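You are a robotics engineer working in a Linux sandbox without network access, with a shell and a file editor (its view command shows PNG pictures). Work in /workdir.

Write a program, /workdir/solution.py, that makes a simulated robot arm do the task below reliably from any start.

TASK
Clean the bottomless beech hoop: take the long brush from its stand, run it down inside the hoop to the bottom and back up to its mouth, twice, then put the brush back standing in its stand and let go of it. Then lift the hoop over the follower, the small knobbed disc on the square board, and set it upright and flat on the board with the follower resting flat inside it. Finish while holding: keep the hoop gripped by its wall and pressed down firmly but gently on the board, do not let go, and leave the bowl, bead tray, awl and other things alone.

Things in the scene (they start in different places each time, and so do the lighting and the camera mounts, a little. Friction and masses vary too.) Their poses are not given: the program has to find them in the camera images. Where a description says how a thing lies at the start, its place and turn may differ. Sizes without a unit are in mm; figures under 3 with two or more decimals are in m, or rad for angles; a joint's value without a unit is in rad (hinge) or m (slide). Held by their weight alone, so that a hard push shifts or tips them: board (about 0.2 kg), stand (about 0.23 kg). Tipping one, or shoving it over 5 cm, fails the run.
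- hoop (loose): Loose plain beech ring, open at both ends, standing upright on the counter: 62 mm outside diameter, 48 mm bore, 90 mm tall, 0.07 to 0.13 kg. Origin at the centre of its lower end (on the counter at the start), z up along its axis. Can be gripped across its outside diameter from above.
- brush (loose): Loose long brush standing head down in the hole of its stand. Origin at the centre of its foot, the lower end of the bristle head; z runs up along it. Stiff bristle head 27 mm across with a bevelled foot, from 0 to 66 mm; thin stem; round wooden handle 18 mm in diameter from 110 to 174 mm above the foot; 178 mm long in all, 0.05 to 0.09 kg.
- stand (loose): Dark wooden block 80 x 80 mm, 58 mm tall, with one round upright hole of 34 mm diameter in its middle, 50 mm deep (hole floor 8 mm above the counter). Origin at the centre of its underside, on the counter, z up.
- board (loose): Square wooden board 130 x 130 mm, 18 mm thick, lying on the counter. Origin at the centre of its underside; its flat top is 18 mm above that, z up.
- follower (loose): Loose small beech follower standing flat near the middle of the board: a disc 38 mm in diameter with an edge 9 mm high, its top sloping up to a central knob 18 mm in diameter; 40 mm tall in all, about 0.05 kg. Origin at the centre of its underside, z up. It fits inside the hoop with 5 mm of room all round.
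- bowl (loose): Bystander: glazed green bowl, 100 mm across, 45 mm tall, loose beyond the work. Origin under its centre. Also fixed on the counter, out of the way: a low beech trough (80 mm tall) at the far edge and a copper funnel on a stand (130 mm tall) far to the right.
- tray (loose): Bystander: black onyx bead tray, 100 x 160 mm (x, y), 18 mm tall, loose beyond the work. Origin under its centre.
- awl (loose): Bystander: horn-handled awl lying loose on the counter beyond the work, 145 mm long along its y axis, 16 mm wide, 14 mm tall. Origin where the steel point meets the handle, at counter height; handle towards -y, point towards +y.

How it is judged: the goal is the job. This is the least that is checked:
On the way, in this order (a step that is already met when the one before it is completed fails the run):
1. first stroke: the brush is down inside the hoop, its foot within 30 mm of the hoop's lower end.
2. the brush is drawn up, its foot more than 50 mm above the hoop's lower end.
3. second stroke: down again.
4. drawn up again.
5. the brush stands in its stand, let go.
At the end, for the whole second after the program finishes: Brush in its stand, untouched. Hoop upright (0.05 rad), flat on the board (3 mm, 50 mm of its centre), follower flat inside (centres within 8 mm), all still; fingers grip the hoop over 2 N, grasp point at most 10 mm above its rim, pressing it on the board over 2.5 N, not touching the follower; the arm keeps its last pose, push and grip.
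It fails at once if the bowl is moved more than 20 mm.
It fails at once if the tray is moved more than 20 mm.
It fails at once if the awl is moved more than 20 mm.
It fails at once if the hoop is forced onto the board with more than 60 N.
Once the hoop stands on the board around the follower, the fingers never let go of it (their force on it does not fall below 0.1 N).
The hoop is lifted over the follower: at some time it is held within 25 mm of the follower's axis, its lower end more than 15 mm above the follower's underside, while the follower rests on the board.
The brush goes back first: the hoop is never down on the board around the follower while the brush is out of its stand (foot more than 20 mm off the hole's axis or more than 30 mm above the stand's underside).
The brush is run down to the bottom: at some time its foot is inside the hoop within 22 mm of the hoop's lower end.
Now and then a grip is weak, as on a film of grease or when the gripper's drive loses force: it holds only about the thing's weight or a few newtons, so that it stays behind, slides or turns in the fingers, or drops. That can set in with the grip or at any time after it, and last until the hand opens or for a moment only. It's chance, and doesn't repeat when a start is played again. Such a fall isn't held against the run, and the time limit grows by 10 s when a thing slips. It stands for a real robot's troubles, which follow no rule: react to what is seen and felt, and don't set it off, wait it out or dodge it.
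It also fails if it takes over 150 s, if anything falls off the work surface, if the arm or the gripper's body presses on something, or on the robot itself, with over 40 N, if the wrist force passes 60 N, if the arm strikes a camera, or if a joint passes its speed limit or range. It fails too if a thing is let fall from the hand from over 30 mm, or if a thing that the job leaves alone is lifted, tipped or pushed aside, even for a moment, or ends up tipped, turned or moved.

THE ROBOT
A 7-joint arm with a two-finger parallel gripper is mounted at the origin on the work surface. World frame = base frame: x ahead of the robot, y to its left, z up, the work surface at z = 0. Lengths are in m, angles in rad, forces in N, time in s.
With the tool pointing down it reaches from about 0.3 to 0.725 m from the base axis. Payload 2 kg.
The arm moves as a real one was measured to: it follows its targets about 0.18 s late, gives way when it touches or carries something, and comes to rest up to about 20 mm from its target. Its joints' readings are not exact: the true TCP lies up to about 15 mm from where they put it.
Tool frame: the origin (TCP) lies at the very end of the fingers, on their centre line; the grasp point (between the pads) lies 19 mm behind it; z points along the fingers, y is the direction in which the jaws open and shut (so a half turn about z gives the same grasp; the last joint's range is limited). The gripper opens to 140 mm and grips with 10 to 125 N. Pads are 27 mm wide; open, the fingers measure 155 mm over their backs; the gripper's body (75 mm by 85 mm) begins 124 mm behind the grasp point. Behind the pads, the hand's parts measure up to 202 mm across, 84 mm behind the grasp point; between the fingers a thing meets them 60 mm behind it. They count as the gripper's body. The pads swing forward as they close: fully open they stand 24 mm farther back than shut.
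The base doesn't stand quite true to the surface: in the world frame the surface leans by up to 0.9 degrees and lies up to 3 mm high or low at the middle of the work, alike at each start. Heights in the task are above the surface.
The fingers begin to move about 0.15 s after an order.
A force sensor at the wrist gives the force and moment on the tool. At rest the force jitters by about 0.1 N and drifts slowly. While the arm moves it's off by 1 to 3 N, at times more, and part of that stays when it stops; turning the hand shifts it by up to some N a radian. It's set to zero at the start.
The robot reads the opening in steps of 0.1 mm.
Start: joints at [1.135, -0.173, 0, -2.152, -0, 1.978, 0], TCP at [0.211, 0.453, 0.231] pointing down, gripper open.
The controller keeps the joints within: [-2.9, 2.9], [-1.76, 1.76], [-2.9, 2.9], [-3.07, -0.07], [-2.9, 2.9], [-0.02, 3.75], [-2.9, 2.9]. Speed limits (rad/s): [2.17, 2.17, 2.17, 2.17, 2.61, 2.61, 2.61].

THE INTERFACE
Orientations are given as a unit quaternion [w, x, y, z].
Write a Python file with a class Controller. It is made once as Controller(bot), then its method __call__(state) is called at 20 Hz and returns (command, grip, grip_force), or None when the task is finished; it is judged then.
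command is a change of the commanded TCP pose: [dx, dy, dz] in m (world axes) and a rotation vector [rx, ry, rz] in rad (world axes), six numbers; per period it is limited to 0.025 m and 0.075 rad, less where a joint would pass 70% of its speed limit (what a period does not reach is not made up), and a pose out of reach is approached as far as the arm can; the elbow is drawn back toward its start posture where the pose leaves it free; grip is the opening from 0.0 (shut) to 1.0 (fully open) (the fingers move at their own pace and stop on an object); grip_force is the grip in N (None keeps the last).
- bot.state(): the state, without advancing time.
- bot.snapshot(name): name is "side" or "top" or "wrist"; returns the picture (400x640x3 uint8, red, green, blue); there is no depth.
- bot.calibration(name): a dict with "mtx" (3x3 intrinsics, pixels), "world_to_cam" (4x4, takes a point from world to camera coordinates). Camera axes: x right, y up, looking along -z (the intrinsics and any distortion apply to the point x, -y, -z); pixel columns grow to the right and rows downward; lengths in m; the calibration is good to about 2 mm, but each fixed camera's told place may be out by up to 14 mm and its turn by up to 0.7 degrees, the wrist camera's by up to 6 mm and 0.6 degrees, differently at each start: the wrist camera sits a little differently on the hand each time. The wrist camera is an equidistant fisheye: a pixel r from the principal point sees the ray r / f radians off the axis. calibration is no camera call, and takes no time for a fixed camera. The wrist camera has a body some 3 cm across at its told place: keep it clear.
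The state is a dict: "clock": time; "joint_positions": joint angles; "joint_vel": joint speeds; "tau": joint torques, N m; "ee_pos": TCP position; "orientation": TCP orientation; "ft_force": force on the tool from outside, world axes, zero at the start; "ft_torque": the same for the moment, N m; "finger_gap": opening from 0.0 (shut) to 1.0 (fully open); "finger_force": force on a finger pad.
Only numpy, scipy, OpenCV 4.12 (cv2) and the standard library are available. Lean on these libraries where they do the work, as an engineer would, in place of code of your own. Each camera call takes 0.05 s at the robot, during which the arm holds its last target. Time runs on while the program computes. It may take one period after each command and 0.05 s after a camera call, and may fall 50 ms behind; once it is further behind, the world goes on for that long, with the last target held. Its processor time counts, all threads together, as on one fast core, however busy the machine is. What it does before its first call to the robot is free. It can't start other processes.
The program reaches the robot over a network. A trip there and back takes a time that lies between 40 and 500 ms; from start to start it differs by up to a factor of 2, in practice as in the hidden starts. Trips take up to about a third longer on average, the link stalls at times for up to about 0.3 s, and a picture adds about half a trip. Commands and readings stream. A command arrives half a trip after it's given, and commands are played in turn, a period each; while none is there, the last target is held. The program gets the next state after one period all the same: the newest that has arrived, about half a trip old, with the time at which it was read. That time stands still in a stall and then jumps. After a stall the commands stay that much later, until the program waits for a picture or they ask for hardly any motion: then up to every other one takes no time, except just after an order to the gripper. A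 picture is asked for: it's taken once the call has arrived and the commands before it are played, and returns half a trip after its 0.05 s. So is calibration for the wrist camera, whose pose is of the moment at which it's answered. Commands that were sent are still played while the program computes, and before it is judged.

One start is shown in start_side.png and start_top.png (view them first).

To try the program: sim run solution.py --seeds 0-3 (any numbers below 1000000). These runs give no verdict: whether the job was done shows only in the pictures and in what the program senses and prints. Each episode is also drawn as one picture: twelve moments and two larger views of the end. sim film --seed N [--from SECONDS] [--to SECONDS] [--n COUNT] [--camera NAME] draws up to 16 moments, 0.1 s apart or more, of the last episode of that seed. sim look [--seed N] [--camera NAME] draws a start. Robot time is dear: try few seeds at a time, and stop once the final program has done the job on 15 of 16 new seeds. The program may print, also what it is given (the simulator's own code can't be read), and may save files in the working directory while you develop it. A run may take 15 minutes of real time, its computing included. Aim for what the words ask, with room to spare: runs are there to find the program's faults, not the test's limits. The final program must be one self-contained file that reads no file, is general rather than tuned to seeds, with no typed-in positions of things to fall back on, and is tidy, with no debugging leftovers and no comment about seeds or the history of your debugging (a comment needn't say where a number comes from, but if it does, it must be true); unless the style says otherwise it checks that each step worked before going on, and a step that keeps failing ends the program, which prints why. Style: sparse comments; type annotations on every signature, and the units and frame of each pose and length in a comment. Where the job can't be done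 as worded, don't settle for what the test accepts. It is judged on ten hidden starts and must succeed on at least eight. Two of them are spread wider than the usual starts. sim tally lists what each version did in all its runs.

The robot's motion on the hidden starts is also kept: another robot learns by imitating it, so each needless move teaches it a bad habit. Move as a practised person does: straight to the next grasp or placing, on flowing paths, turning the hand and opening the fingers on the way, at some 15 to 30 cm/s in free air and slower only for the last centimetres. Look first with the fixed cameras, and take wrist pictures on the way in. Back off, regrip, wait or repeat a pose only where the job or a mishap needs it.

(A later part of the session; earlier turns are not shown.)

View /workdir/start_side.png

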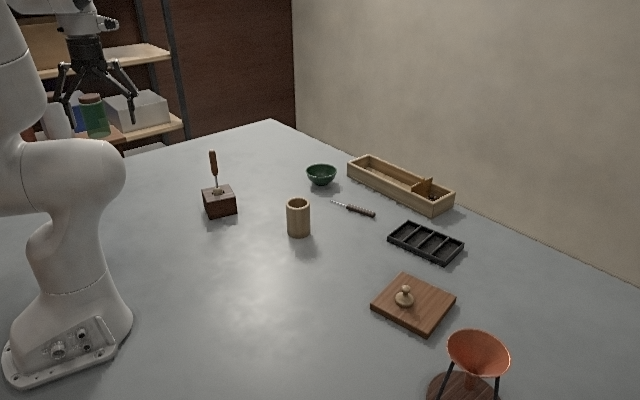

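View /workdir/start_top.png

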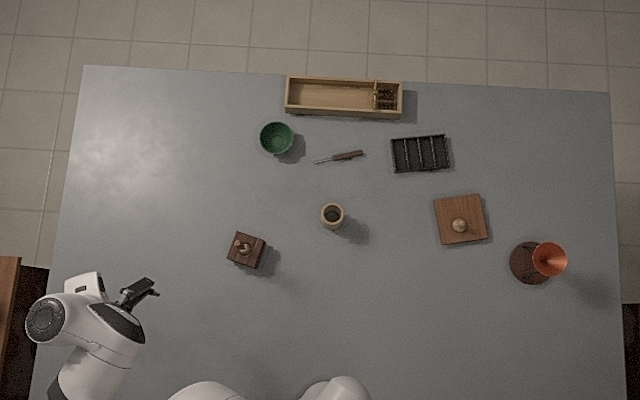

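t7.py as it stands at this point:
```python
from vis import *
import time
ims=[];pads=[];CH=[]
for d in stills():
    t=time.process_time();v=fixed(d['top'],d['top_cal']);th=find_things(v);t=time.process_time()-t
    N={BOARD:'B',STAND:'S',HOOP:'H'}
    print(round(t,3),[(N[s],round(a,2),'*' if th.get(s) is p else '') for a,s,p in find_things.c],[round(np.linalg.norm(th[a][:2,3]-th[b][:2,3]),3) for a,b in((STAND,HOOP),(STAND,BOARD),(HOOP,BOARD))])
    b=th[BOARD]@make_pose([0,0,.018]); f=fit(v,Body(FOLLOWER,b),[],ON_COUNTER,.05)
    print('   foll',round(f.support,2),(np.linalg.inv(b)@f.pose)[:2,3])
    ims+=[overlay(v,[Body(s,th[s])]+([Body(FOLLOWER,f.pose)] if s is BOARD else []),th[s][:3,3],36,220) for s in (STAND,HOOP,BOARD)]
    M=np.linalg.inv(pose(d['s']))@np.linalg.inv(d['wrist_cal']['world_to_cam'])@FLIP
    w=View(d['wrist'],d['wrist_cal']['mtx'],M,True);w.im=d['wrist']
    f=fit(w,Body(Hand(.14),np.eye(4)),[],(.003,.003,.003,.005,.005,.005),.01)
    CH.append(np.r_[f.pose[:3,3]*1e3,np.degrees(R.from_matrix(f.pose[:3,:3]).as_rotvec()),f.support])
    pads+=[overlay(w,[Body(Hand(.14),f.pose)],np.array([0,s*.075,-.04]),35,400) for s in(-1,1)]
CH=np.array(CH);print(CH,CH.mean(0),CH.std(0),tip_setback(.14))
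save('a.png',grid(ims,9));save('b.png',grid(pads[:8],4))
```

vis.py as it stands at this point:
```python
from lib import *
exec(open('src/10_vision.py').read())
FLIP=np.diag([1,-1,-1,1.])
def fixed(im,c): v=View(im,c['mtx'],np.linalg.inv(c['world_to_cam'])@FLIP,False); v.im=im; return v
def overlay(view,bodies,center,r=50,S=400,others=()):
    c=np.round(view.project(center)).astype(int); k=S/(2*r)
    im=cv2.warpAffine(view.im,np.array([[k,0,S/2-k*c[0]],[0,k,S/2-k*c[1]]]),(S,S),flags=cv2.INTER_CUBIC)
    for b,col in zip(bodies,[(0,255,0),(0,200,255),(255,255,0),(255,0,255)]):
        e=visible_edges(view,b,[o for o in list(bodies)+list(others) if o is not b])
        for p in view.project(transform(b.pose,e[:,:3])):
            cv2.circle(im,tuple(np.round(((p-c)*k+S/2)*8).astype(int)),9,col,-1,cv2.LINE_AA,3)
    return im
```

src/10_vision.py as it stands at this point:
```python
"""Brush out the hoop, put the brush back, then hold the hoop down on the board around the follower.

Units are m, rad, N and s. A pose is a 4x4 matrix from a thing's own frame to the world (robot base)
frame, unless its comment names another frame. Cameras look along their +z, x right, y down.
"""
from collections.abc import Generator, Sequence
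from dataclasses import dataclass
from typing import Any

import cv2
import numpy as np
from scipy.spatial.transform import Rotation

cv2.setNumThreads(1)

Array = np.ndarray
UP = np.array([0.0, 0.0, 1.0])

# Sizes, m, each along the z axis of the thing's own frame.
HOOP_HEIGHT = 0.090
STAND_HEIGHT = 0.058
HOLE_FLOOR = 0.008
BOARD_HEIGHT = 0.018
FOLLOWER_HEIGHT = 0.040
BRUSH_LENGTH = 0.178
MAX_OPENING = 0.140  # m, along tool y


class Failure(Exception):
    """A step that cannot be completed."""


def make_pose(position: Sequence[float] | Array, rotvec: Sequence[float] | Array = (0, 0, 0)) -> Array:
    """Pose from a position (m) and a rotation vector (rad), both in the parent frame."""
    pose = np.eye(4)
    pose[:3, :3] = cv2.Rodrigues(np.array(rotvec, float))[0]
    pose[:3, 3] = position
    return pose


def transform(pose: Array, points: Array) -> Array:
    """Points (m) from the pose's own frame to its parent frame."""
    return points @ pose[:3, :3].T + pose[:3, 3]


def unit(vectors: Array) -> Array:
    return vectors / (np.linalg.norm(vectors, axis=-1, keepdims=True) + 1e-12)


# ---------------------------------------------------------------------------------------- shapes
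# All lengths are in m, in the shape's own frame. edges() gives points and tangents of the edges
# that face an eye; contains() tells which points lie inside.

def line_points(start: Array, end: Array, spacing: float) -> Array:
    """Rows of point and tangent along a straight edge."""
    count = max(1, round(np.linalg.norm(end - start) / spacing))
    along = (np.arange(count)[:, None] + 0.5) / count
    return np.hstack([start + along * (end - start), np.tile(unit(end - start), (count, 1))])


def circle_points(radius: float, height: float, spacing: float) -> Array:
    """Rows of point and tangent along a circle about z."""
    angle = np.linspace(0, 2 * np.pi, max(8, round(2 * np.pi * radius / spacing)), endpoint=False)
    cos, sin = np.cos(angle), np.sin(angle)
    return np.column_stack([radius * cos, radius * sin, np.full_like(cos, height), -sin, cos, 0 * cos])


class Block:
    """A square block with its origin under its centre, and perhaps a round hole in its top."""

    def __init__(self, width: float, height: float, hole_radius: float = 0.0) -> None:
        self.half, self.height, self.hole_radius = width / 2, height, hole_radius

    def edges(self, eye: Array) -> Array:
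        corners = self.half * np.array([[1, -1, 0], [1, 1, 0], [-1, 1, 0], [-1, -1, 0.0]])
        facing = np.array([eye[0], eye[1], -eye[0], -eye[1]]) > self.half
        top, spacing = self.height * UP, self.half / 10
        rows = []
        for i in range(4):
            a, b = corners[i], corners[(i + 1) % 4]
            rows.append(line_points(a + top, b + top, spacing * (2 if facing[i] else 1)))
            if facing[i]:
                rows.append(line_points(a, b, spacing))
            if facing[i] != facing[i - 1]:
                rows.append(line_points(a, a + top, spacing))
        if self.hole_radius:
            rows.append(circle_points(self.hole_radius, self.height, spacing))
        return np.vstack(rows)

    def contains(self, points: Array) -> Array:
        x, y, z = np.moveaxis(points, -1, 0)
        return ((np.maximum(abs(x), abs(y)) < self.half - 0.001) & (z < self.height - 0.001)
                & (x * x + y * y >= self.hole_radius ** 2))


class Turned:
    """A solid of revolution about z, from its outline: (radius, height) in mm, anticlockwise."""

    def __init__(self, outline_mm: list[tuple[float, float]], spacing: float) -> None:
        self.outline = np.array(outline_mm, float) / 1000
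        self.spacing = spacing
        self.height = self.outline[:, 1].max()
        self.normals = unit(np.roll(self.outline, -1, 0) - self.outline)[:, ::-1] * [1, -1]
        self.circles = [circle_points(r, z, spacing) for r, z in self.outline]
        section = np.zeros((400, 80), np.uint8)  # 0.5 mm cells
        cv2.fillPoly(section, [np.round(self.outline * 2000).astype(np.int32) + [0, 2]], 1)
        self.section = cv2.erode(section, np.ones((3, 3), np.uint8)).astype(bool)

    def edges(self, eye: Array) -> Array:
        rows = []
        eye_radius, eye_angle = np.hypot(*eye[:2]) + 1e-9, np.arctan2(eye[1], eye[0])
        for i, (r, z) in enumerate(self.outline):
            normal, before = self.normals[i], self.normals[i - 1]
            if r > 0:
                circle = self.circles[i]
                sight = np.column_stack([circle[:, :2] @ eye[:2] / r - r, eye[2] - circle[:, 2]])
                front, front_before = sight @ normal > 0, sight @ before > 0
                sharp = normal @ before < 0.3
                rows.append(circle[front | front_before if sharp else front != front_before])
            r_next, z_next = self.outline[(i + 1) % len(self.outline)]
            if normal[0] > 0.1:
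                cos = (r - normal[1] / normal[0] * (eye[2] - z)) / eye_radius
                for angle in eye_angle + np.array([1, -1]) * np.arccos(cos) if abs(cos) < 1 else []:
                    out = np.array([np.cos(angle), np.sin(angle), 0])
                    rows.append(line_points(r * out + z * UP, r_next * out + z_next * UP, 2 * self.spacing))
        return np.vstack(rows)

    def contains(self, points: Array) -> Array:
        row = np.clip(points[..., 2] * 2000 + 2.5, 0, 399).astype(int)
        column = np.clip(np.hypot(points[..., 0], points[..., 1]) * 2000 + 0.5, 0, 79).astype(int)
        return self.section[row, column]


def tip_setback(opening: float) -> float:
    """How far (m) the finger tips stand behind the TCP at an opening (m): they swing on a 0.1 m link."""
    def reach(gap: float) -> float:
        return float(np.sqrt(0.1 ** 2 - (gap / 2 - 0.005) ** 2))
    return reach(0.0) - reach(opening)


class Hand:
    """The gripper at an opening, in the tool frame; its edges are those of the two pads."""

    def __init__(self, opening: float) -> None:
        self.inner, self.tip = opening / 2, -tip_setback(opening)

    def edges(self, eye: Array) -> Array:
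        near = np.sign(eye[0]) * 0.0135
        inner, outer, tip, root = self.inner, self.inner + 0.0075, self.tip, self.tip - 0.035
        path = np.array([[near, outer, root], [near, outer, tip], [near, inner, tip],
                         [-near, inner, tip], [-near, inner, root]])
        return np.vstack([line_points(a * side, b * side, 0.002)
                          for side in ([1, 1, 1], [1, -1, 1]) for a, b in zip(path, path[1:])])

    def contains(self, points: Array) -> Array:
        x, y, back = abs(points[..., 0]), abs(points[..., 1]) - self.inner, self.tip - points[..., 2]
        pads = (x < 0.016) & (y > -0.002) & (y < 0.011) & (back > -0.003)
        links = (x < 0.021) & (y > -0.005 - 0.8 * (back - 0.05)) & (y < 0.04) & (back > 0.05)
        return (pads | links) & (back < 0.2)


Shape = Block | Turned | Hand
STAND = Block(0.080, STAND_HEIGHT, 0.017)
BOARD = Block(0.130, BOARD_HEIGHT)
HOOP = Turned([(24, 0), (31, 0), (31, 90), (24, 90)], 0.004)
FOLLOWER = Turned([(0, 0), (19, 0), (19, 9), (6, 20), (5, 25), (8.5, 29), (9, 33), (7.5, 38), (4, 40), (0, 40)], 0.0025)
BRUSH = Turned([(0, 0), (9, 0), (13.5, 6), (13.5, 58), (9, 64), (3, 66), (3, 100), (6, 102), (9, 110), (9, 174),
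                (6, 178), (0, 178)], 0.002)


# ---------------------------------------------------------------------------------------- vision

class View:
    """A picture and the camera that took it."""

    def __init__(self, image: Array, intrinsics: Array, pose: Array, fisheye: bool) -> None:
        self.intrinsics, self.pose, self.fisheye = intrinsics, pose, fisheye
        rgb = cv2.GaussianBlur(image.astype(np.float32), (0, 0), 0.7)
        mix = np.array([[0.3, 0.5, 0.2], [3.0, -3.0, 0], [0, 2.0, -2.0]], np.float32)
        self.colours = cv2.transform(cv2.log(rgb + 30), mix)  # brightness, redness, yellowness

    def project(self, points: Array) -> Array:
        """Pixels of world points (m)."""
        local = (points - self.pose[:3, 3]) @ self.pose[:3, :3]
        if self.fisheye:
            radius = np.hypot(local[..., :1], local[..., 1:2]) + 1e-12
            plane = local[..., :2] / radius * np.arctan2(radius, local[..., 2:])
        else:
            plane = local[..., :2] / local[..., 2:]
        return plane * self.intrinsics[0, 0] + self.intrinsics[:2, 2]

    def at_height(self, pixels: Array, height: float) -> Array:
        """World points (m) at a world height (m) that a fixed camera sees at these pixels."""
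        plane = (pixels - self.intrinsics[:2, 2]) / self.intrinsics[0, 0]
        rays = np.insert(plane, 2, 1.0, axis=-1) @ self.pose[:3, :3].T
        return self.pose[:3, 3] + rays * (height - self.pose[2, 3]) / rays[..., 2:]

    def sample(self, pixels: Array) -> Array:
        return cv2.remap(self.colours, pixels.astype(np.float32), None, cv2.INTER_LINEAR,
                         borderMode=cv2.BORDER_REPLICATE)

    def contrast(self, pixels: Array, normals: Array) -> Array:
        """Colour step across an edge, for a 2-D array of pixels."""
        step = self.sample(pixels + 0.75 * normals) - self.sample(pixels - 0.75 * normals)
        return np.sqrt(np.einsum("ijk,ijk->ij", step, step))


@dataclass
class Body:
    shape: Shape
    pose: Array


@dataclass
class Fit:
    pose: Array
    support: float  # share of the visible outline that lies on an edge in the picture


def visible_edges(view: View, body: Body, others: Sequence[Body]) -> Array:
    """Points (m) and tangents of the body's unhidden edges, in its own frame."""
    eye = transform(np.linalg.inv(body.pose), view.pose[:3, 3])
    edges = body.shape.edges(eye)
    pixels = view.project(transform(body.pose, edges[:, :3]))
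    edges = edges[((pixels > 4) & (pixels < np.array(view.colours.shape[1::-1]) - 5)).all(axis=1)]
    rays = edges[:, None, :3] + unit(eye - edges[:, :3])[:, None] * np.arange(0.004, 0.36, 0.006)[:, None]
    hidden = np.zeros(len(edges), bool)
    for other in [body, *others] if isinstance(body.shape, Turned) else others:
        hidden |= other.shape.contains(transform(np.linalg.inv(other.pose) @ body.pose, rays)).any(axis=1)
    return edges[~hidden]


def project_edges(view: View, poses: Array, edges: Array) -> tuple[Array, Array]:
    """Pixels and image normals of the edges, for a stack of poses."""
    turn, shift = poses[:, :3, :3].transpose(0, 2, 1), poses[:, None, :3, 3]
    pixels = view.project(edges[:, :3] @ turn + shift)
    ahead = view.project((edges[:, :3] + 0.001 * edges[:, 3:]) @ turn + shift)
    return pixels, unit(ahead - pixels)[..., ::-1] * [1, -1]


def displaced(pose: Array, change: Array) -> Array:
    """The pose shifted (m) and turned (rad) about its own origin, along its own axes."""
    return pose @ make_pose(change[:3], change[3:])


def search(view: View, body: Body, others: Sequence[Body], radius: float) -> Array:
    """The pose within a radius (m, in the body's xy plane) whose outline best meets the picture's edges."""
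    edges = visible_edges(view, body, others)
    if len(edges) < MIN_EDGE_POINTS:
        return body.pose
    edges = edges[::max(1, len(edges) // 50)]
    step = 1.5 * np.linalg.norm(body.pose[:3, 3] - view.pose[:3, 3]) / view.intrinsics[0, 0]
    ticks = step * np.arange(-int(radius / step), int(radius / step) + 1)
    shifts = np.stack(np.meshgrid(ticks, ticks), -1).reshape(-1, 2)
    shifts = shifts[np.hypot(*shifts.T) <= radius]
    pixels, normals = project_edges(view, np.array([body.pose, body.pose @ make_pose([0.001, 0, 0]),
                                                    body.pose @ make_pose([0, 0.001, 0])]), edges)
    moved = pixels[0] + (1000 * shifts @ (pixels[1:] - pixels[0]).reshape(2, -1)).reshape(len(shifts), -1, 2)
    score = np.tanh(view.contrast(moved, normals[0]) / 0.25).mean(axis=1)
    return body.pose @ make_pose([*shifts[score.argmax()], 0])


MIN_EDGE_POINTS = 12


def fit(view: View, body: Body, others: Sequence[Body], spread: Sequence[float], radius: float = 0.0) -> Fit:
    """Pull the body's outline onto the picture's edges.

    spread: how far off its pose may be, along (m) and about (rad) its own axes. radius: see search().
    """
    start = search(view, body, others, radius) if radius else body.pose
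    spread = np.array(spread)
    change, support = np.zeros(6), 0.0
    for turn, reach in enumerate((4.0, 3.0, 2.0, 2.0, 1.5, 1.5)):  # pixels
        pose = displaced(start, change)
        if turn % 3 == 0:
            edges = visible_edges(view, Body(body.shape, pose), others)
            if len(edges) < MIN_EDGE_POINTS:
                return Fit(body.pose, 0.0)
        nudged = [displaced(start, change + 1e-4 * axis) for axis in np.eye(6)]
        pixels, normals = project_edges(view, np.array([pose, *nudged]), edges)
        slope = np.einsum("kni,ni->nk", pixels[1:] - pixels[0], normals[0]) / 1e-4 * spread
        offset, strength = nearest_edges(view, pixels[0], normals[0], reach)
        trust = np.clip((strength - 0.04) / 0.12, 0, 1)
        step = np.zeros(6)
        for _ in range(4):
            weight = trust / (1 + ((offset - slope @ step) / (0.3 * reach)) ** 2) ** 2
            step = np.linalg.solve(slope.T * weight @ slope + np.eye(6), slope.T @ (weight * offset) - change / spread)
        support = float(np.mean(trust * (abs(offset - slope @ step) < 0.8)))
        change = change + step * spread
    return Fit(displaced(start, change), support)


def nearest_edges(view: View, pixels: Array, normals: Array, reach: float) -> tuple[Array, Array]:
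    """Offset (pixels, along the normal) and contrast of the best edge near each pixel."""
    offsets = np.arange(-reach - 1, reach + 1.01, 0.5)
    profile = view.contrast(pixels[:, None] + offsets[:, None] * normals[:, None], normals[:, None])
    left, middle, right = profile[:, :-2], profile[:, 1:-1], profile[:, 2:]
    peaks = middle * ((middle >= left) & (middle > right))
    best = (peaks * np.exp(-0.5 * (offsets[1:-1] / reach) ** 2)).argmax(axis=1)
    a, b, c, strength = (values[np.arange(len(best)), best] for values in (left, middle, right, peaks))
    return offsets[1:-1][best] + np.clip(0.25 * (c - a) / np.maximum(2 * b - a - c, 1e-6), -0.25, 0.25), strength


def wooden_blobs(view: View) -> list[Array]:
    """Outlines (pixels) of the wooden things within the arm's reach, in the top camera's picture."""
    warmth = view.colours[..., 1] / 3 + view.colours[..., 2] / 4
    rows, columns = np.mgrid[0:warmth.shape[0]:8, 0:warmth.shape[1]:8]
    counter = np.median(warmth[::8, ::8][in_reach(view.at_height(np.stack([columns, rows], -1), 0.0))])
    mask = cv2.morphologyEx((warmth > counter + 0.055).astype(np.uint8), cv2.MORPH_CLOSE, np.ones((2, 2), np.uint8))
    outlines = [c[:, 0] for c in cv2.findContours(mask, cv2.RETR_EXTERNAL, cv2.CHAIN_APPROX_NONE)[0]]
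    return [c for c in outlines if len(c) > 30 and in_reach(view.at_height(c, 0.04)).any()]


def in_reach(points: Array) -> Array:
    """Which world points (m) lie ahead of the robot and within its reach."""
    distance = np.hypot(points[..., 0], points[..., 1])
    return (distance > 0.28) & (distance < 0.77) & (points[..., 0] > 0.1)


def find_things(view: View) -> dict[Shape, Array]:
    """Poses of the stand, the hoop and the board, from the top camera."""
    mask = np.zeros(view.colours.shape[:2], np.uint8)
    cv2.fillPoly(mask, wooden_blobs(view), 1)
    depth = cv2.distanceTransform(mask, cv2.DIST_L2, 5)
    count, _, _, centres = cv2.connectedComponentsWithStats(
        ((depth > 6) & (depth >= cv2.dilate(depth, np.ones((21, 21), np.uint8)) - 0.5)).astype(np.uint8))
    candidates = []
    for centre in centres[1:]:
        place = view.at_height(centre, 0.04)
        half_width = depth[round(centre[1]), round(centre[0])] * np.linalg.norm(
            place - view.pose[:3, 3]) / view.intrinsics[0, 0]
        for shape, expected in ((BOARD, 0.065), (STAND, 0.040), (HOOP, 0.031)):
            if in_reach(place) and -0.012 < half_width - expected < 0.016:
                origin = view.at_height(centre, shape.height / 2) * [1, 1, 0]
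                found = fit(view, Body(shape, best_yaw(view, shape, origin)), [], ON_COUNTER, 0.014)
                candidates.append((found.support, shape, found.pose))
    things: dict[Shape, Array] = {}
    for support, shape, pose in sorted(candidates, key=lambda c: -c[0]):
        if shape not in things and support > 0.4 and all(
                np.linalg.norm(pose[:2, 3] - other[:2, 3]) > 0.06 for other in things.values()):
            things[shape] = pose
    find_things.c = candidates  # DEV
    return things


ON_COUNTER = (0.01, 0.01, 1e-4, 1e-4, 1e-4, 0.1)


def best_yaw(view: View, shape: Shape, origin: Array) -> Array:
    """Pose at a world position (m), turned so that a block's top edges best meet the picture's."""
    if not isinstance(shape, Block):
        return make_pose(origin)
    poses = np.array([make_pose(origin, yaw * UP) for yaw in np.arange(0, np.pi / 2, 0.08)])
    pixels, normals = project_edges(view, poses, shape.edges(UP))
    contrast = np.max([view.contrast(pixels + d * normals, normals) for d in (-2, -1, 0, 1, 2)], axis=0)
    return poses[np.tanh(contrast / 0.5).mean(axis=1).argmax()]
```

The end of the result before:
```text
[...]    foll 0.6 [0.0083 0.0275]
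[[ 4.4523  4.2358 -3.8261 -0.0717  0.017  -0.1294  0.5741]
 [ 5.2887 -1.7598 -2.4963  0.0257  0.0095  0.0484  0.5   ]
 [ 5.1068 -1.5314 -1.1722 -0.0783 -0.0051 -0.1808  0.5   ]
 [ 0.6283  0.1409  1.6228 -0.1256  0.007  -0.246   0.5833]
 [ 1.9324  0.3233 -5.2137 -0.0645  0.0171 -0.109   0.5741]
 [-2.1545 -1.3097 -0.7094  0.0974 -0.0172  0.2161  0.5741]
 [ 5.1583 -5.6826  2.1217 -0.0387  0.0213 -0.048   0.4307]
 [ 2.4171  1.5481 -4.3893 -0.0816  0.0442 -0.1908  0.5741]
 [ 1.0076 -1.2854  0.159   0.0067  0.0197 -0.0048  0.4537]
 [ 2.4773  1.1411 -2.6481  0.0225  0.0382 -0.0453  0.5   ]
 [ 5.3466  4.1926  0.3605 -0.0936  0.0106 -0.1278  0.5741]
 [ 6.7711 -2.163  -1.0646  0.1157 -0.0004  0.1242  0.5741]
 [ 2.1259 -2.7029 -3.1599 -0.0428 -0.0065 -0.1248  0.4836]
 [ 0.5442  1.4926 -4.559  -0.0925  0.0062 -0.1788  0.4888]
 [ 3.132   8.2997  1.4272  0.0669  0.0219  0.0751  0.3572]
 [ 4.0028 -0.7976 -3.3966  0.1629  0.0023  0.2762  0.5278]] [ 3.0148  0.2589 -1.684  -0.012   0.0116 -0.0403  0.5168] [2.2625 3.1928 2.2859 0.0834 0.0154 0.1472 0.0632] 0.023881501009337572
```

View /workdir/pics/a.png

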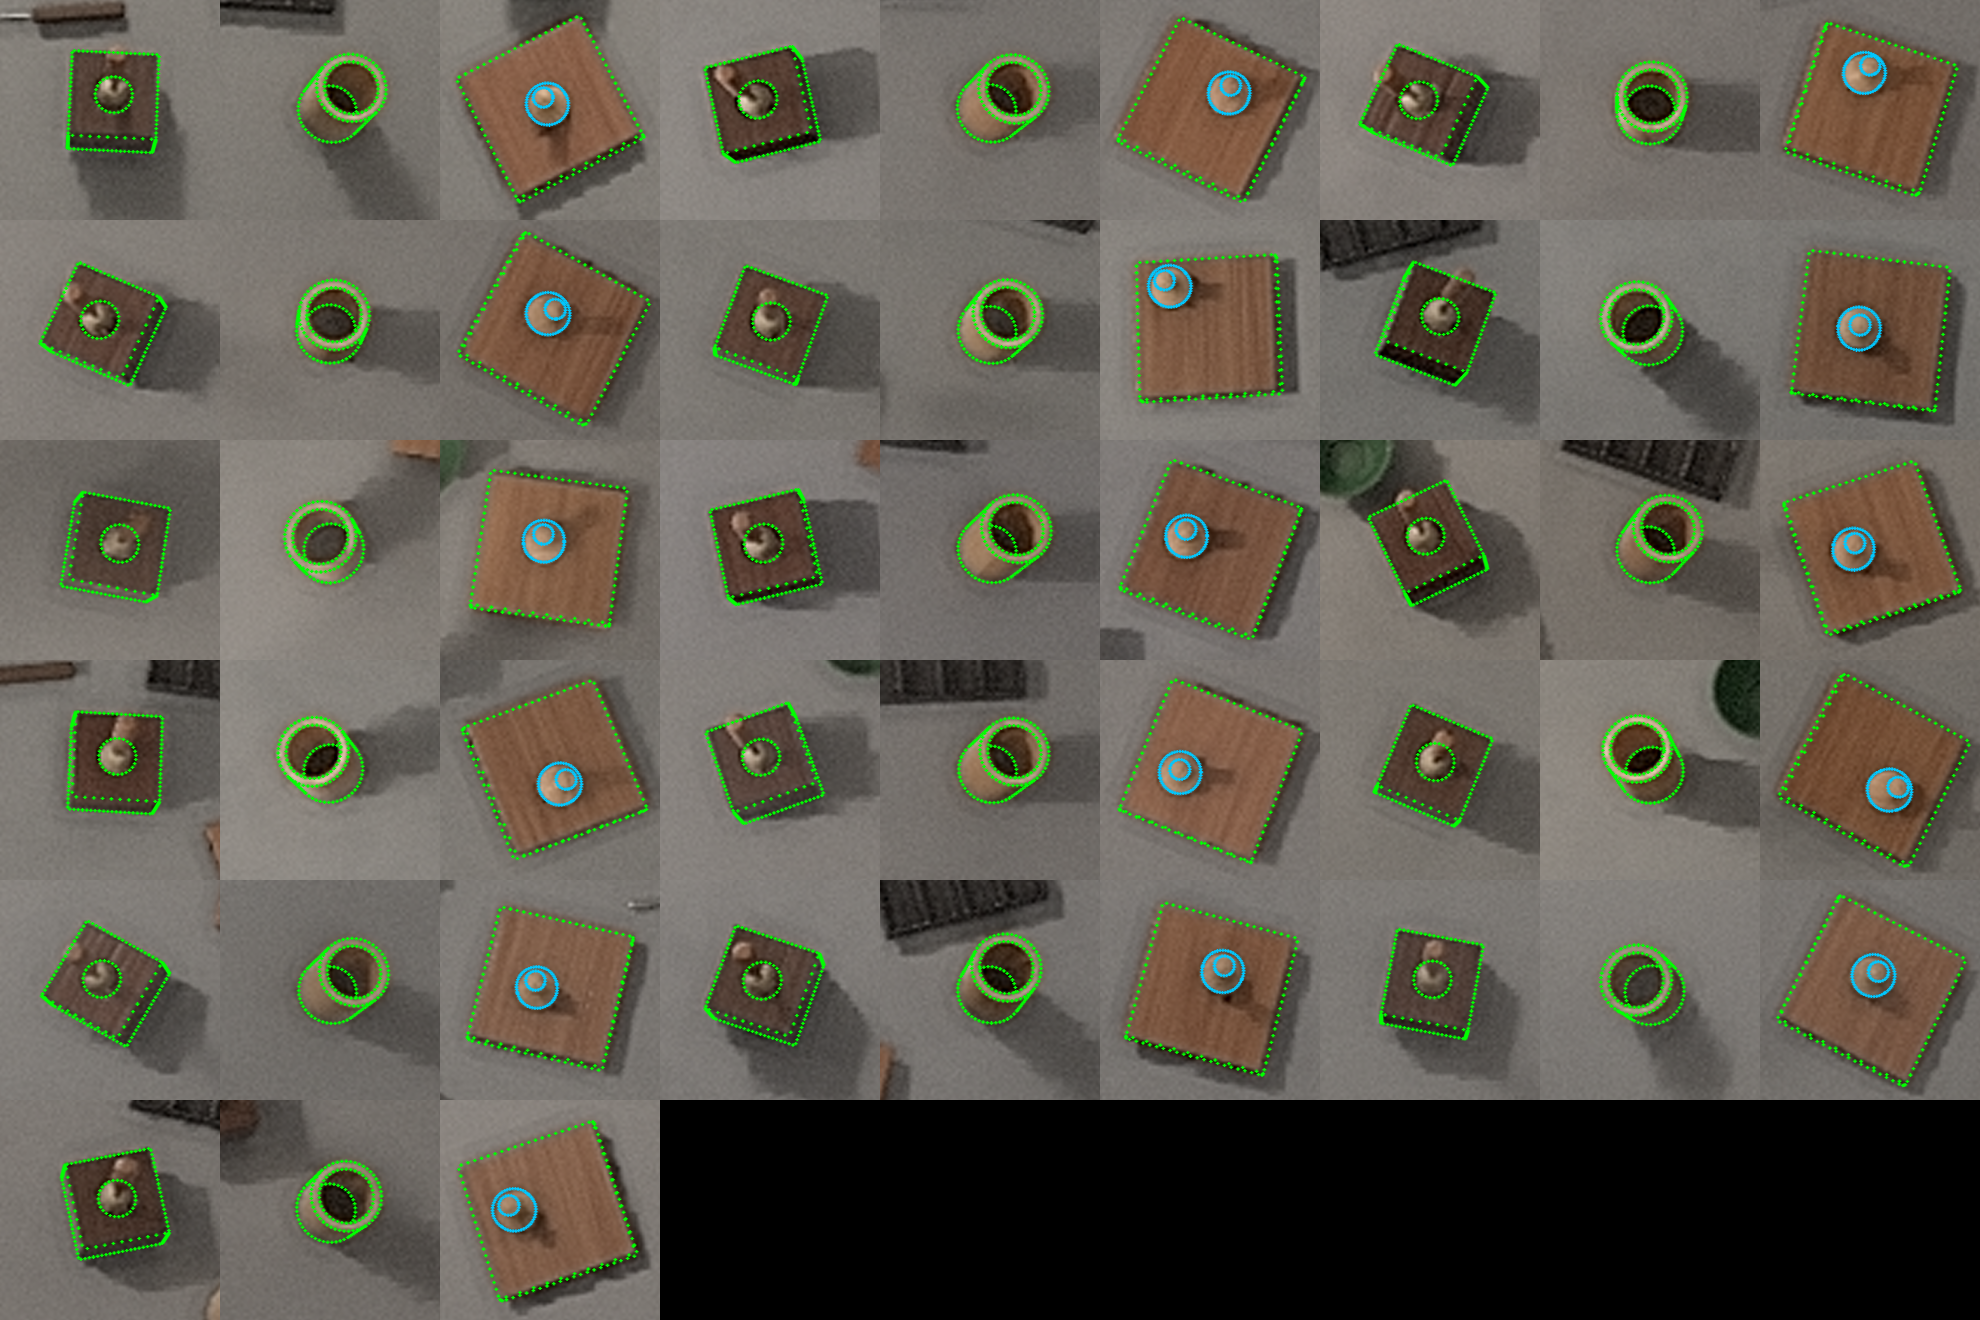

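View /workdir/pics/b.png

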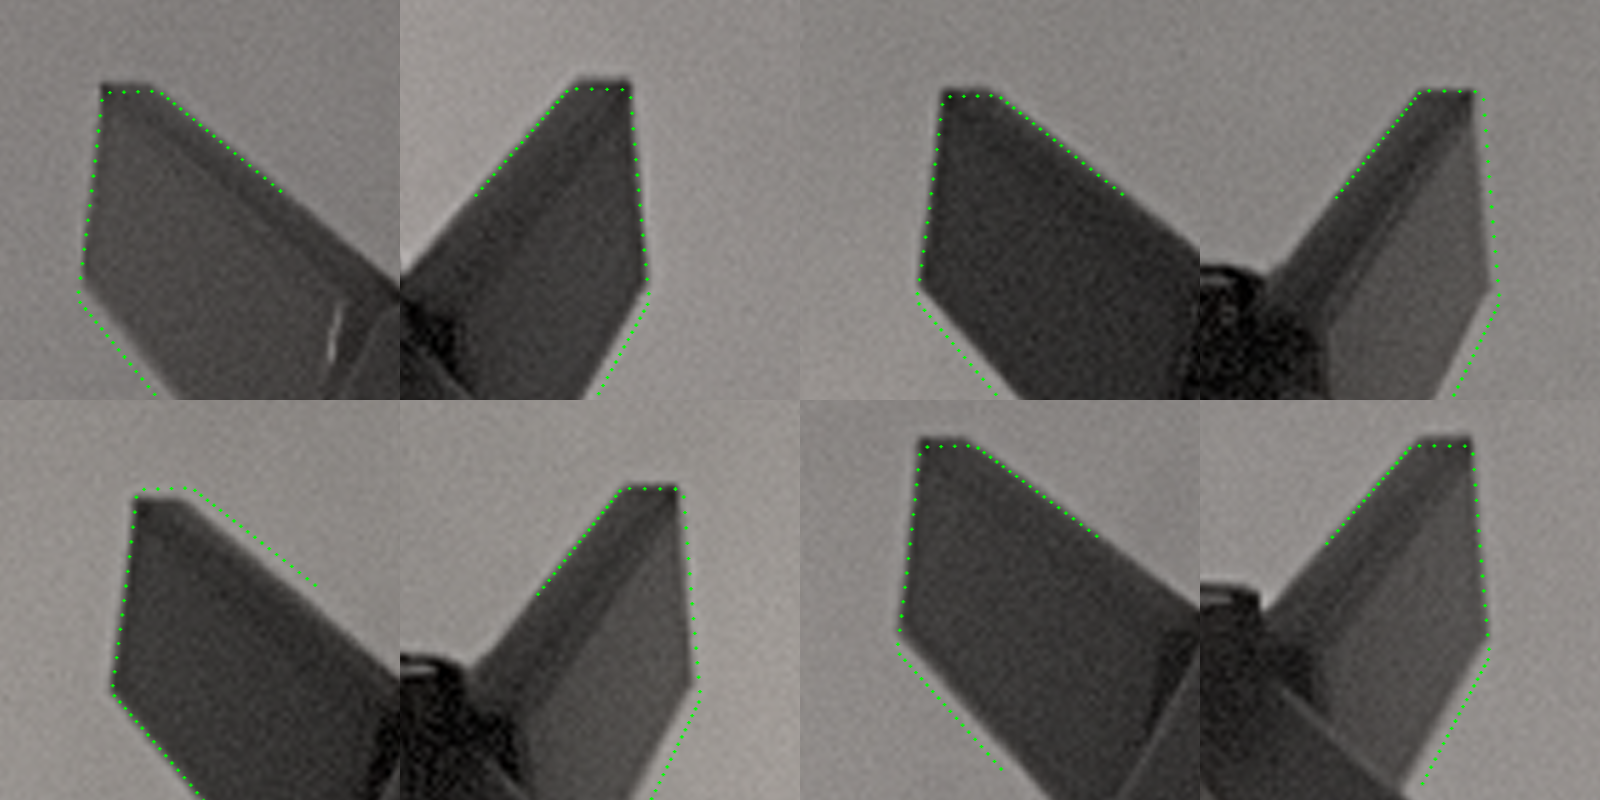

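```bash
cd /workdir; python3 - <<'E'
s=open('src/10_vision.py').read()
s=s.replace("""        rgb = cv2.GaussianBlur(image.astype(np.float32), (0, 0), 0.7)
        mix = np.array([[0.3, 0.5, 0.2], [3.0, -3.0, 0], [0, 2.0, -2.0]], np.float32)
        self.colours = cv2.transform(cv2.log(rgb + 30), mix)  # brightness, redness, yellowness
""","""        mix = np.array([[0.3, 0.5, 0.2], [3.0, -3.0, 0], [0, 2.0, -2.0]], np.float32)
        colours = cv2.transform(cv2.GaussianBlur(image.astype(np.float32), (0, 0), 0.7), mix)
        light = cv2.blur(cv2.blur(colours[..., 0], (15, 15)), (15, 15)) + 30
        self.colours = colours / light[..., None]  # brightness, redness, yellowness
""")
s=s.replace("near = np.sign(eye[0]) * 0.0135","near = np.sign(eye[0]) * PAD[0]").replace("self.inner, self.inner + 0.0075, self.tip, self.tip - 0.035","self.inner+PAD[2], self.inner + PAD[1], self.tip, self.tip - 0.035")
s=s.replace("class Hand:","PAD=[.0135,.0075,0]\nclass Hand:")
open('src/10_vision.py','w').write(s)
E
cat > t8.py <<'E'
from vis import *
from scipy.optimize import minimize
D=stills();d=D[0]
M=np.linalg.inv(pose(d['s']))@np.linalg.inv(d['wrist_cal']['world_to_cam'])@FLIP;K=d['wrist_cal']['mtx']
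W=[View(d['wrist'],K,M,True) for d in D]
def ev(p,W=W,op=.14):
    PAD[:]=np.array(p)/1e3;CH=[]
    for w in W:
        f=fit(w,Body(Hand(op),np.eye(4)),[],(.003,.003,.003,.005,.005,.005),.01)
        f=fit(w,Body(Hand(op),f.pose),[],(.003,.003,.003,.003,.003,.005))
        px,n=project_edges(w,f.pose[None],Hand(op).edges(M[:3,3]));o,_=nearest_edges(w,px[0],n[0],2)
        CH.append(np.r_[f.pose[:3,3]*1e3,np.degrees(R.from_matrix(f.pose[:3,:3]).as_rotvec()),f.support,np.sqrt(np.mean(o**2))])
    return np.array(CH)
for inner in (0,):
    r=minimize(lambda p:ev([*p,inner],W[:8])[:,-1].mean(),[12,7.5],method='Nelder-Mead',options=dict(xatol=.05,fatol=.002))
    c=ev([*r.x,inner]);print(r.x,inner,c,c.mean(0),c.std(0))
for f in sorted(glob.glob('data/mot*')):
    pics=pickle.load(open(f,'rb'))[1]
    for p in pics[1:]: print(p[2]['finger_gap']*140,ev([*r.x,0],[View(p[1],K,M,True)],p[2]['finger_gap']*.14))
E
python3 t8.py
```

```text
[12.643   6.2988] 0 [[ 2.5693  4.2367 -3.6385 -0.0335  0.0244 -0.0839  0.9995  0.2008]
 [ 3.3803 -0.9812 -4.1191 -0.1101  0.0526 -0.1849  1.      0.1228]
 [ 4.4323 -1.0048 -1.7932  0.2628 -0.0054  0.4221  1.      0.1157]
 [-1.2485  0.2117  1.9558 -0.0156  0.0477 -0.1985  1.      0.0986]
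 [-0.0419  0.3774 -4.981   0.0364  0.0281 -0.0159  1.      0.1213]
 [-4.0861 -1.3756 -0.3072  0.1311 -0.0343  0.37    1.      0.197 ]
 [ 0.5284 -1.1681 -7.1138 -0.0235  0.0732 -0.1531  0.9992  0.1451]
 [ 0.4958  1.6465 -4.1747  0.0444  0.0846 -0.1371  1.      0.1561]
 [-0.2881 -2.4251 -4.0335  0.124  -0.0246  0.1766  1.      0.2622]
 [ 1.7392  1.9197 -4.      0.2734  0.0586  0.448   1.      0.1801]
 [ 3.3082  4.2812  0.6061 -0.0215  0.0143 -0.0599  1.      0.1278]
 [ 4.6992 -2.2239 -0.6895  0.2044 -0.0282  0.2925  1.      0.1684]
 [-0.01   -3.2643 -5.2542  0.1742 -0.0714  0.3383  1.      0.2266]
 [-1.4686  0.9418 -6.341   0.0326  0.0059  0.1835  1.      0.1889]
 [-0.0295  5.7896 -6.3476 -0.0208  0.0551  0.0979  1.      0.2336]
 [ 2.5856 -0.9243 -3.2978  0.0546  0.0067  0.1313  0.9904  0.2611]] [ 1.0354  0.3773 -3.3456  0.0695  0.018   0.1017  0.9993  0.1754] [2.2951 2.5318 2.5396 0.1099 0.042  0.2192 0.0023 0.0506]
140.012 [[-0.0252  0.3739 -4.938   0.029   0.0384 -0.0151  1.      0.1052]]
69.948 [[-0.47    0.5846 -6.5966  0.0584  0.0583 -0.026   0.8207  0.5701]]
69.948 [[-0.4929  0.5823 -6.5394  0.0852  0.0439 -0.0113  0.8596  0.4099]]
69.948 [[-0.4136  0.7913 -7.3312  0.0468  0.0058  0.0695  0.6743  0.7572]]
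98.02 [[-0.2129  0.6162 -6.1498  0.0356  0.0056 -0.021   0.8048  0.2604]]
98.02 [[-0.2812  0.451  -5.4965  0.0702  0.0702  0.135   0.8957  0.3319]]
140.012 [[ 4.4516 -1.0079 -1.7798  0.2617 -0.0048  0.4281  1.      0.1086]]
69.948 [[ 3.8828 -0.4966 -4.5646  0.1249 -0.0021  0.0585  0.7286  0.8735]]
69.948 [[ 3.8787 -0.5088 -4.465   0.1374 -0.0053  0.0661  0.7352  0.8715]]
69.948 [[ 3.8247 -0.4786 -4.4466  0.1258  0.017   0.0815  0.6934  0.8277]]
98.02 [[ 4.2158 -0.5039 -3.793   0.1161  0.0007  0.1436  0.7958  0.4171]]
98.02 [[ 4.3872 -0.4912 -3.7494  0.134  -0.0399  0.1179  0.6939  0.6199]]
```

```bash
cd /workdir; python3 - <<'E'
s=open('src/10_vision.py').read()
s=s.replace("PAD=[.0135,.0075,0]\n","")
s=s.replace("        near = np.sign(eye[0]) * PAD[0]\n","        near = np.sign(eye[0]) * 0.0127  # in pictures the pads look 0.8 mm smaller all round\n").replace("self.inner+PAD[2], self.inner + PAD[1], self.tip, self.tip - 0.035","self.inner + 0.0008, self.inner + 0.0071, self.tip - 0.0008, self.tip - 0.035")
s=s.replace("from collections.abc import Generator, Sequence","from collections import deque\nfrom collections.abc import Callable, Generator, Sequence")
open('src/10_vision.py','w').write(s)
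E
cat > src/20_arm.py <<'E'


# ---------------------------------------------------------------------------------------- arm
# A "place" is the TCP's x, y, z (m, world) and the hand's yaw and pitch (rad, about world z, then
# about the jaw axis). With both zero the fingers point down and tool x lies along world x.

PERIOD = 0.05
Command = tuple[Array, float, float]
Steps = Generator[Command, None, Any]

LINKS = [(0, 0.333, 0), (0, 0, -1), (0, 0.316, 1), (0.0825, 0, 1), (-0.0825, 0.384, -1), (0, 0, 1), (0.088, 0, 1)]
FLANGE, TCP = 0.107, 0.3509  # m along the last joint's axis
JOINT_STIFFNESS = np.diag([40.0, 30, 50, 25, 35, 25, 10])  # N m/rad
FLANGE_STIFFNESS = np.array([400.0, 400, 400, 15, 15, 15])  # N/m, N m/rad
FRICTION = np.array([0.6, 0.5, 0.7, 0.75, 0.65, 0.72, 0.4])  # N m
TORQUE_BIAS = np.array([0, 0, 0, 0, 0.15, -0.58, 0.05])  # N m
SAG_FORCE = 2.8  # N, down at the flange


def place_pose(place: Array) -> Array:
    """World pose of the tool at a place."""
    pose = make_pose(place[:3])
    pose[:3, :3] = Rotation.from_euler("ZYX", [place[3], place[4], np.pi]).as_matrix()
    return pose


def pose_change(start: Array, end: Array) -> Array:
    """Shift (m) and rotation vector (rad) from one pose to another, in world axes."""
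    return np.r_[end[:3, 3] - start[:3, 3], Rotation.from_matrix(end[:3, :3] @ start[:3, :3].T).as_rotvec()]


def kinematics(joints: Array) -> tuple[Array, Array, Array]:
    """World pose of the tool, and the Jacobians (world axes) of the TCP and of the flange."""
    frame, frames = np.eye(4), []
    for (a, d, twist), angle in zip(LINKS, joints):  # m, m, quarter turns (modified Denavit-Hartenberg)
        cos, sin, level = np.cos(angle), np.sin(angle), 1 - abs(twist)
        frame = frame @ [[cos, -sin, 0, a], [sin * level, cos * level, -twist, -d * twist],
                         [sin * twist, cos * twist, level, d * level], [0, 0, 0, 1]]
        frames.append(frame)
    axes, origins = np.array(frames)[:, :3, 2], np.array(frames)[:, :3, 3]
    tcp, flange = (np.hstack([np.cross(axes, origins[-1] + length * axes[-1] - origins), axes]).T
                   for length in (TCP, FLANGE))
    return frame @ make_pose(TCP * UP), tcp, flange


def timed_path(places: Sequence[Array], blend: float, speed: float, slow_length: float) -> Array:
    """One place per period along a polyline, with corners rounded from `blend` (m) away.

    The TCP moves at up to `speed` (m/s), and slowly over the last `slow_length` (m).
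    """
    scale = np.array([1, 1, 1, 0.25, 0.3])  # m/rad
    corners = np.array(places) * scale
    points, u = [corners[:1]], np.linspace(0, 1, 25)[:, None]
    for i in range(1, len(corners) - 1):
        ends = [corners[i] + unit(corners[j] - corners[i])
                * min(blend, np.linalg.norm(corners[j] - corners[i]) * (0.9 if j in (0, len(corners) - 1) else 0.5))
                for j in (i - 1, i + 1)]
        points.append((1 - u) ** 2 * ends[0] + 2 * u * (1 - u) * corners[i] + u ** 2 * ends[1])
    points = np.vstack([*points, corners[-1:]])
    arc = np.r_[0, np.cumsum(np.linalg.norm(np.diff(points, axis=0), axis=1) + 1e-9)]
    even, step = np.linspace(0, arc[-1], max(5, int(arc[-1] / 0.002)), retstep=True)
    points = interp1d(arc, points, axis=0)(even)
    curvature = np.linalg.norm(np.gradient(np.gradient(points, step, axis=0), step, axis=0), axis=1)
    limit = np.minimum(speed, np.sqrt(ACCELERATION / (curvature + 1e-6))).clip(0.02)
    limit[even > arc[-1] - slow_length] = min(speed, SLOW_SPEED)
    limit[[0, -1]] = 0
    speeds = np.sqrt((limit ** 2 + 2 * ACCELERATION * abs(even[:, None] - even)).min(axis=1))
    times = np.r_[0, np.cumsum(2 * step / (speeds[1:] + speeds[:-1]))]
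    path = interp1d(times, points, axis=0)(np.linspace(0, times[-1], int(times[-1] / PERIOD) + 2))
    path = np.vstack([path[:1], path, path[-1:], path[-1:]])
    return (path[:-2] + path[1:-1] + path[2:]) / 3 / scale


ACCELERATION = 0.8  # m/s^2
FREE_SPEED, SLOW_SPEED = 0.28, 0.045  # m/s


class Arm:
    """Follows places closely in spite of the arm's softness, its friction and the link's delay."""

    def __init__(self, state: dict[str, Any], trip: float) -> None:
        self.state = state
        self.delay = round((trip + 0.2) / PERIOD)  # periods from a command to the reading that shows it
        self.sent = self.pose
        yaw, pitch, _ = Rotation.from_matrix(self.sent[:3, :3]).as_euler("ZYX")
        self.place = np.r_[self.sent[:3, 3], yaw, pitch]
        self.sent[2, 3] += 0.003  # m: at rest the TCP hangs below its target
        self.joints = np.array(state["joint_positions"])
        self.sliding = np.zeros(7)  # side of each joint's friction, -1 to 1
        self.trim = np.zeros(3)  # m, world
        self.work_point = np.zeros(3)  # m, tool frame: the point that is steered
        self.history: deque[tuple[Array, Array]] = deque(maxlen=self.delay + 7)
        self.opening, self.grip_force = MAX_OPENING, GRIP_FORCE
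        self.watch: Callable[[], None] = lambda: None
        self.rest()

    @property
    def pose(self) -> Array:
        """World pose of the tool as last read."""
        pose = make_pose(self.state["ee_pos"])
        pose[:3, :3] = Rotation.from_quat(self.state["orientation"], scalar_first=True).as_matrix()
        return pose

    @property
    def gap(self) -> float:
        """Opening (m) as last read."""
        return self.state["finger_gap"] * MAX_OPENING

    @property
    def error(self) -> Array:
        """From where the work point was read to where it should be (m, world)."""
        return transform(place_pose(self.place), self.work_point) - transform(self.pose, self.work_point)

    def rest(self) -> None:
        """Note that every command has been played."""
        self.history.extend([(place_pose(self.place), self.trim)] * self.history.maxlen)

    def update_trim(self) -> None:
        """Learn the lasting error from the reading's distance to the stretch of path it belongs to."""
        past = list(self.history)[:9]
        points = np.array([transform(pose, self.work_point) for pose, _ in past])
        if np.ptp(points[:, :2], axis=0).max() > 0.008:
            return
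        now = transform(self.pose, self.work_point)
        error = points[np.linalg.norm(points - now, axis=1).argmin()] - now
        if np.ptp(points[:, 2]) > 0.002:
            error[2] = 0
        error -= error.clip(-0.0004, 0.0004)
        self.trim = (self.trim + 0.2 * (past[-3][1] + error - self.trim)).clip(-0.015, 0.015)

    def step(self, place: Array, trimming: bool = True) -> Steps:
        """Send one period's command."""
        self.watch()
        if trimming:
            self.update_trim()
        self.place = place
        target = place_pose(place)
        self.history.append((target.copy(), self.trim))
        target[:3, 3] += self.trim
        pose, tcp, flange = kinematics(self.joints)
        inverse = tcp.T @ np.linalg.inv(tcp @ tcp.T + 1e-4 * np.eye(6))
        motion = inverse @ pose_change(pose, target) - 0.045 * self.joints[2] * (np.eye(7) - inverse @ tcp)[2]
        self.joints = self.joints + motion
        self.sliding = (self.sliding + motion / 0.002).clip(-1, 1)
        torque = FRICTION * self.sliding + TORQUE_BIAS + SAG_FORCE * flange[2]
        lead = tcp @ np.linalg.solve(JOINT_STIFFNESS + flange.T * FLANGE_STIFFNESS @ flange, torque)
        change = pose_change(self.sent, target) + lead
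        change /= max(1.0, np.linalg.norm(change[:3]) / 0.024, np.linalg.norm(change[3:]) / 0.07)
        self.sent[:3, :3] = Rotation.from_rotvec(change[3:]).as_matrix() @ self.sent[:3, :3]
        self.sent[:3, 3] += change[:3]
        yield change, self.opening / MAX_OPENING, self.grip_force

    def hold(self, seconds: float, trimming: bool = False) -> Steps:
        for _ in range(round(seconds / PERIOD)):
            yield from self.step(self.place, trimming)

    def wait_for(self, done: Callable[[], bool], timeout: float, trimming: bool = False) -> Steps:
        """Stay in place until done() holds; returns whether it did."""
        for _ in range(round(timeout / PERIOD)):
            if done():
                break
            yield from self.step(self.place, trimming)
        return done()

    def move(self, *places: Array, blend: float = 0.04, speed: float = FREE_SPEED, slow_length: float = 0.0,
             gate: tuple[float, float] | None = None) -> Steps:
        """Move through the places; see timed_path().

        gate: a height above the last place (m), and the sideways error (m) within which it may be passed.
        """
        for place in timed_path([self.place, *places], blend, speed, slow_length):
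            if gate and np.linalg.norm(place[:3] - places[-1][:3]) <= gate[0]:
                yield from self.wait_for(lambda: np.hypot(*self.error[:2]) < gate[1], 2.5, trimming=True)
                gate = None
            yield from self.step(place)


GRIP_FORCE = 50.0
E
sed -i 's/^from scipy.spatial.transform/from scipy.interpolate import interp1d\n&/' src/10_vision.py
python3 t7.py | tail -17;  python3 - <<'E'
from vis import *
for d in stills():
    th=find_things(fixed(d['top'],d['top_cal']));print(*[np.r_[th[s][:2,3],np.hypot(*th[s][:2,3])] for s in (STAND,HOOP,BOARD)],[(round(a,2)) for a,s,p in sorted(find_things.c,key=lambda c:-c[0])])
E
```

```text
   foll 0.54 [0.0088 0.0271]
[[ 3.3074  4.0939 -0.5951  0.0162  0.0294 -0.0414  0.9893]
 [ 4.1895 -1.2127 -1.01   -0.0984  0.027  -0.1431  1.    ]
 [ 5.3097 -1.1745  1.2253  0.2178 -0.0035  0.3533  1.    ]
 [-0.4933  0.0012  4.952  -0.055   0.0181 -0.1441  1.    ]
 [ 0.7532  0.1802 -1.9138  0.0369  0.0229  0.0023  1.    ]
 [-3.1144 -1.5523  2.6517  0.1027 -0.0127  0.1879  0.87  ]
 [ 1.3173 -1.3991 -3.9979 -0.0137  0.03   -0.1205  0.9992]
 [ 1.2757  1.4472 -1.1323  0.042   0.0407 -0.0967  1.    ]
 [ 0.4581 -2.6263 -1.0221  0.1243  0.006   0.1594  0.95  ]
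 [ 2.5432  1.8223 -1.0153  0.2585  0.0469  0.3837  1.    ]
 [ 4.133   4.1207  3.627  -0.0177  0.0093 -0.0537  1.    ]
 [ 5.5949 -2.4125  2.323   0.1437 -0.0318  0.2293  1.    ]
 [ 0.7749 -3.4608 -2.1754  0.1933 -0.0293  0.2868  0.98  ]
 [-0.6777  0.7823 -3.2685  0.0725  0.009   0.1499  1.    ]
 [ 0.7755  5.6767 -3.2216  0.0113  0.0108  0.0764  0.98  ]
 [ 3.3685 -1.0849 -0.2764  0.0823  0.0077  0.1303  0.9   ]] [ 1.8447  0.2001 -0.3031  0.0698  0.0113  0.085   0.9793] [2.2937 2.5553 2.5048 0.0965 0.0218 0.1709 0.0383] 0.023881501009337572
[ 0.6068 -0.0027  0.6068] [ 0.5813 -0.2651  0.6389] [0.5793 0.2656 0.6373] [0.92, 0.79, 0.78, 0.42, 0.26, 0.17, 0.17]
[0.5377 0.3093 0.6203] [ 0.5726 -0.3114  0.6518] [ 0.6352 -0.0204  0.6355] [0.91, 0.78, 0.69, 0.35, 0.14, 0.14]
[0.5406 0.3716 0.6561] [0.4838 0.0257 0.4845] [ 0.6003 -0.2692  0.6579] [0.95, 0.9, 0.79, 0.4, 0.21, 0.14]
[0.4641 0.2835 0.5438] [ 0.482  -0.0013  0.482 ] [ 0.4797 -0.3099  0.5712] [0.84, 0.76, 0.63, 0.32, 0.19, 0.18]
[0.4877 0.0297 0.4886] [ 0.5537 -0.1962  0.5874] [0.533  0.3121 0.6176] [0.72, 0.71, 0.7, 0.33, 0.24, 0.17]
[ 0.6036 -0.2317  0.6466] [0.488  0.2394 0.5436] [0.421  0.0063 0.4211] [0.88, 0.82, 0.73, 0.38, 0.2, 0.18]
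[ 0.4885 -0.1804  0.5208] [0.4685 0.1966 0.5081] [0.616  0.0723 0.6203] [0.82, 0.77, 0.53, 0.3, 0.2, 0.16]
[0.4274 0.2285 0.4847] [ 0.6067 -0.3115  0.682 ] [0.5631 0.0803 0.5688] [0.86, 0.71, 0.62, 0.33, 0.21, 0.17]
[0.6344 0.1949 0.6637] [ 0.6043 -0.2433  0.6514] [ 0.5598 -0.044   0.5615] [0.89, 0.8, 0.76, 0.33, 0.33, 0.19]
[ 0.6098 -0.1034  0.6185] [0.5706 0.2919 0.641 ] [ 0.5023 -0.2633  0.5672] [0.9, 0.84, 0.75, 0.29, 0.22, 0.18]
[0.6116 0.2817 0.6734] [ 0.5898 -0.3044  0.6637] [0.4376 0.0401 0.4394] [0.78, 0.77, 0.68, 0.3, 0.23, 0.17]
[ 0.4466 -0.0594  0.4506] [0.5956 0.2841 0.6599] [ 0.4395 -0.3664  0.5722] [0.91, 0.89, 0.79, 0.37, 0.32, 0.22, 0.14]
[0.5417 0.2947 0.6167] [ 0.5773 -0.2963  0.6489] [0.6472 0.1174 0.6578] [0.89, 0.81, 0.79, 0.43, 0.2, 0.15]
[0.541  0.2132 0.5815] [ 0.6121 -0.1998  0.6438] [ 0.5186 -0.0205  0.519 ] [0.85, 0.75, 0.64, 0.36, 0.25, 0.18]
[0.5175 0.0355 0.5187] [0.4231 0.2888 0.5123] [ 0.4505 -0.1812  0.4856] [0.84, 0.81, 0.77, 0.34, 0.18, 0.17]
[ 0.5814 -0.0535  0.5839] [ 0.4841 -0.1741  0.5144] [0.4858 0.3053 0.5738] [0.77, 0.75, 0.6, 0.41, 0.29, 0.18, 0.15]
```

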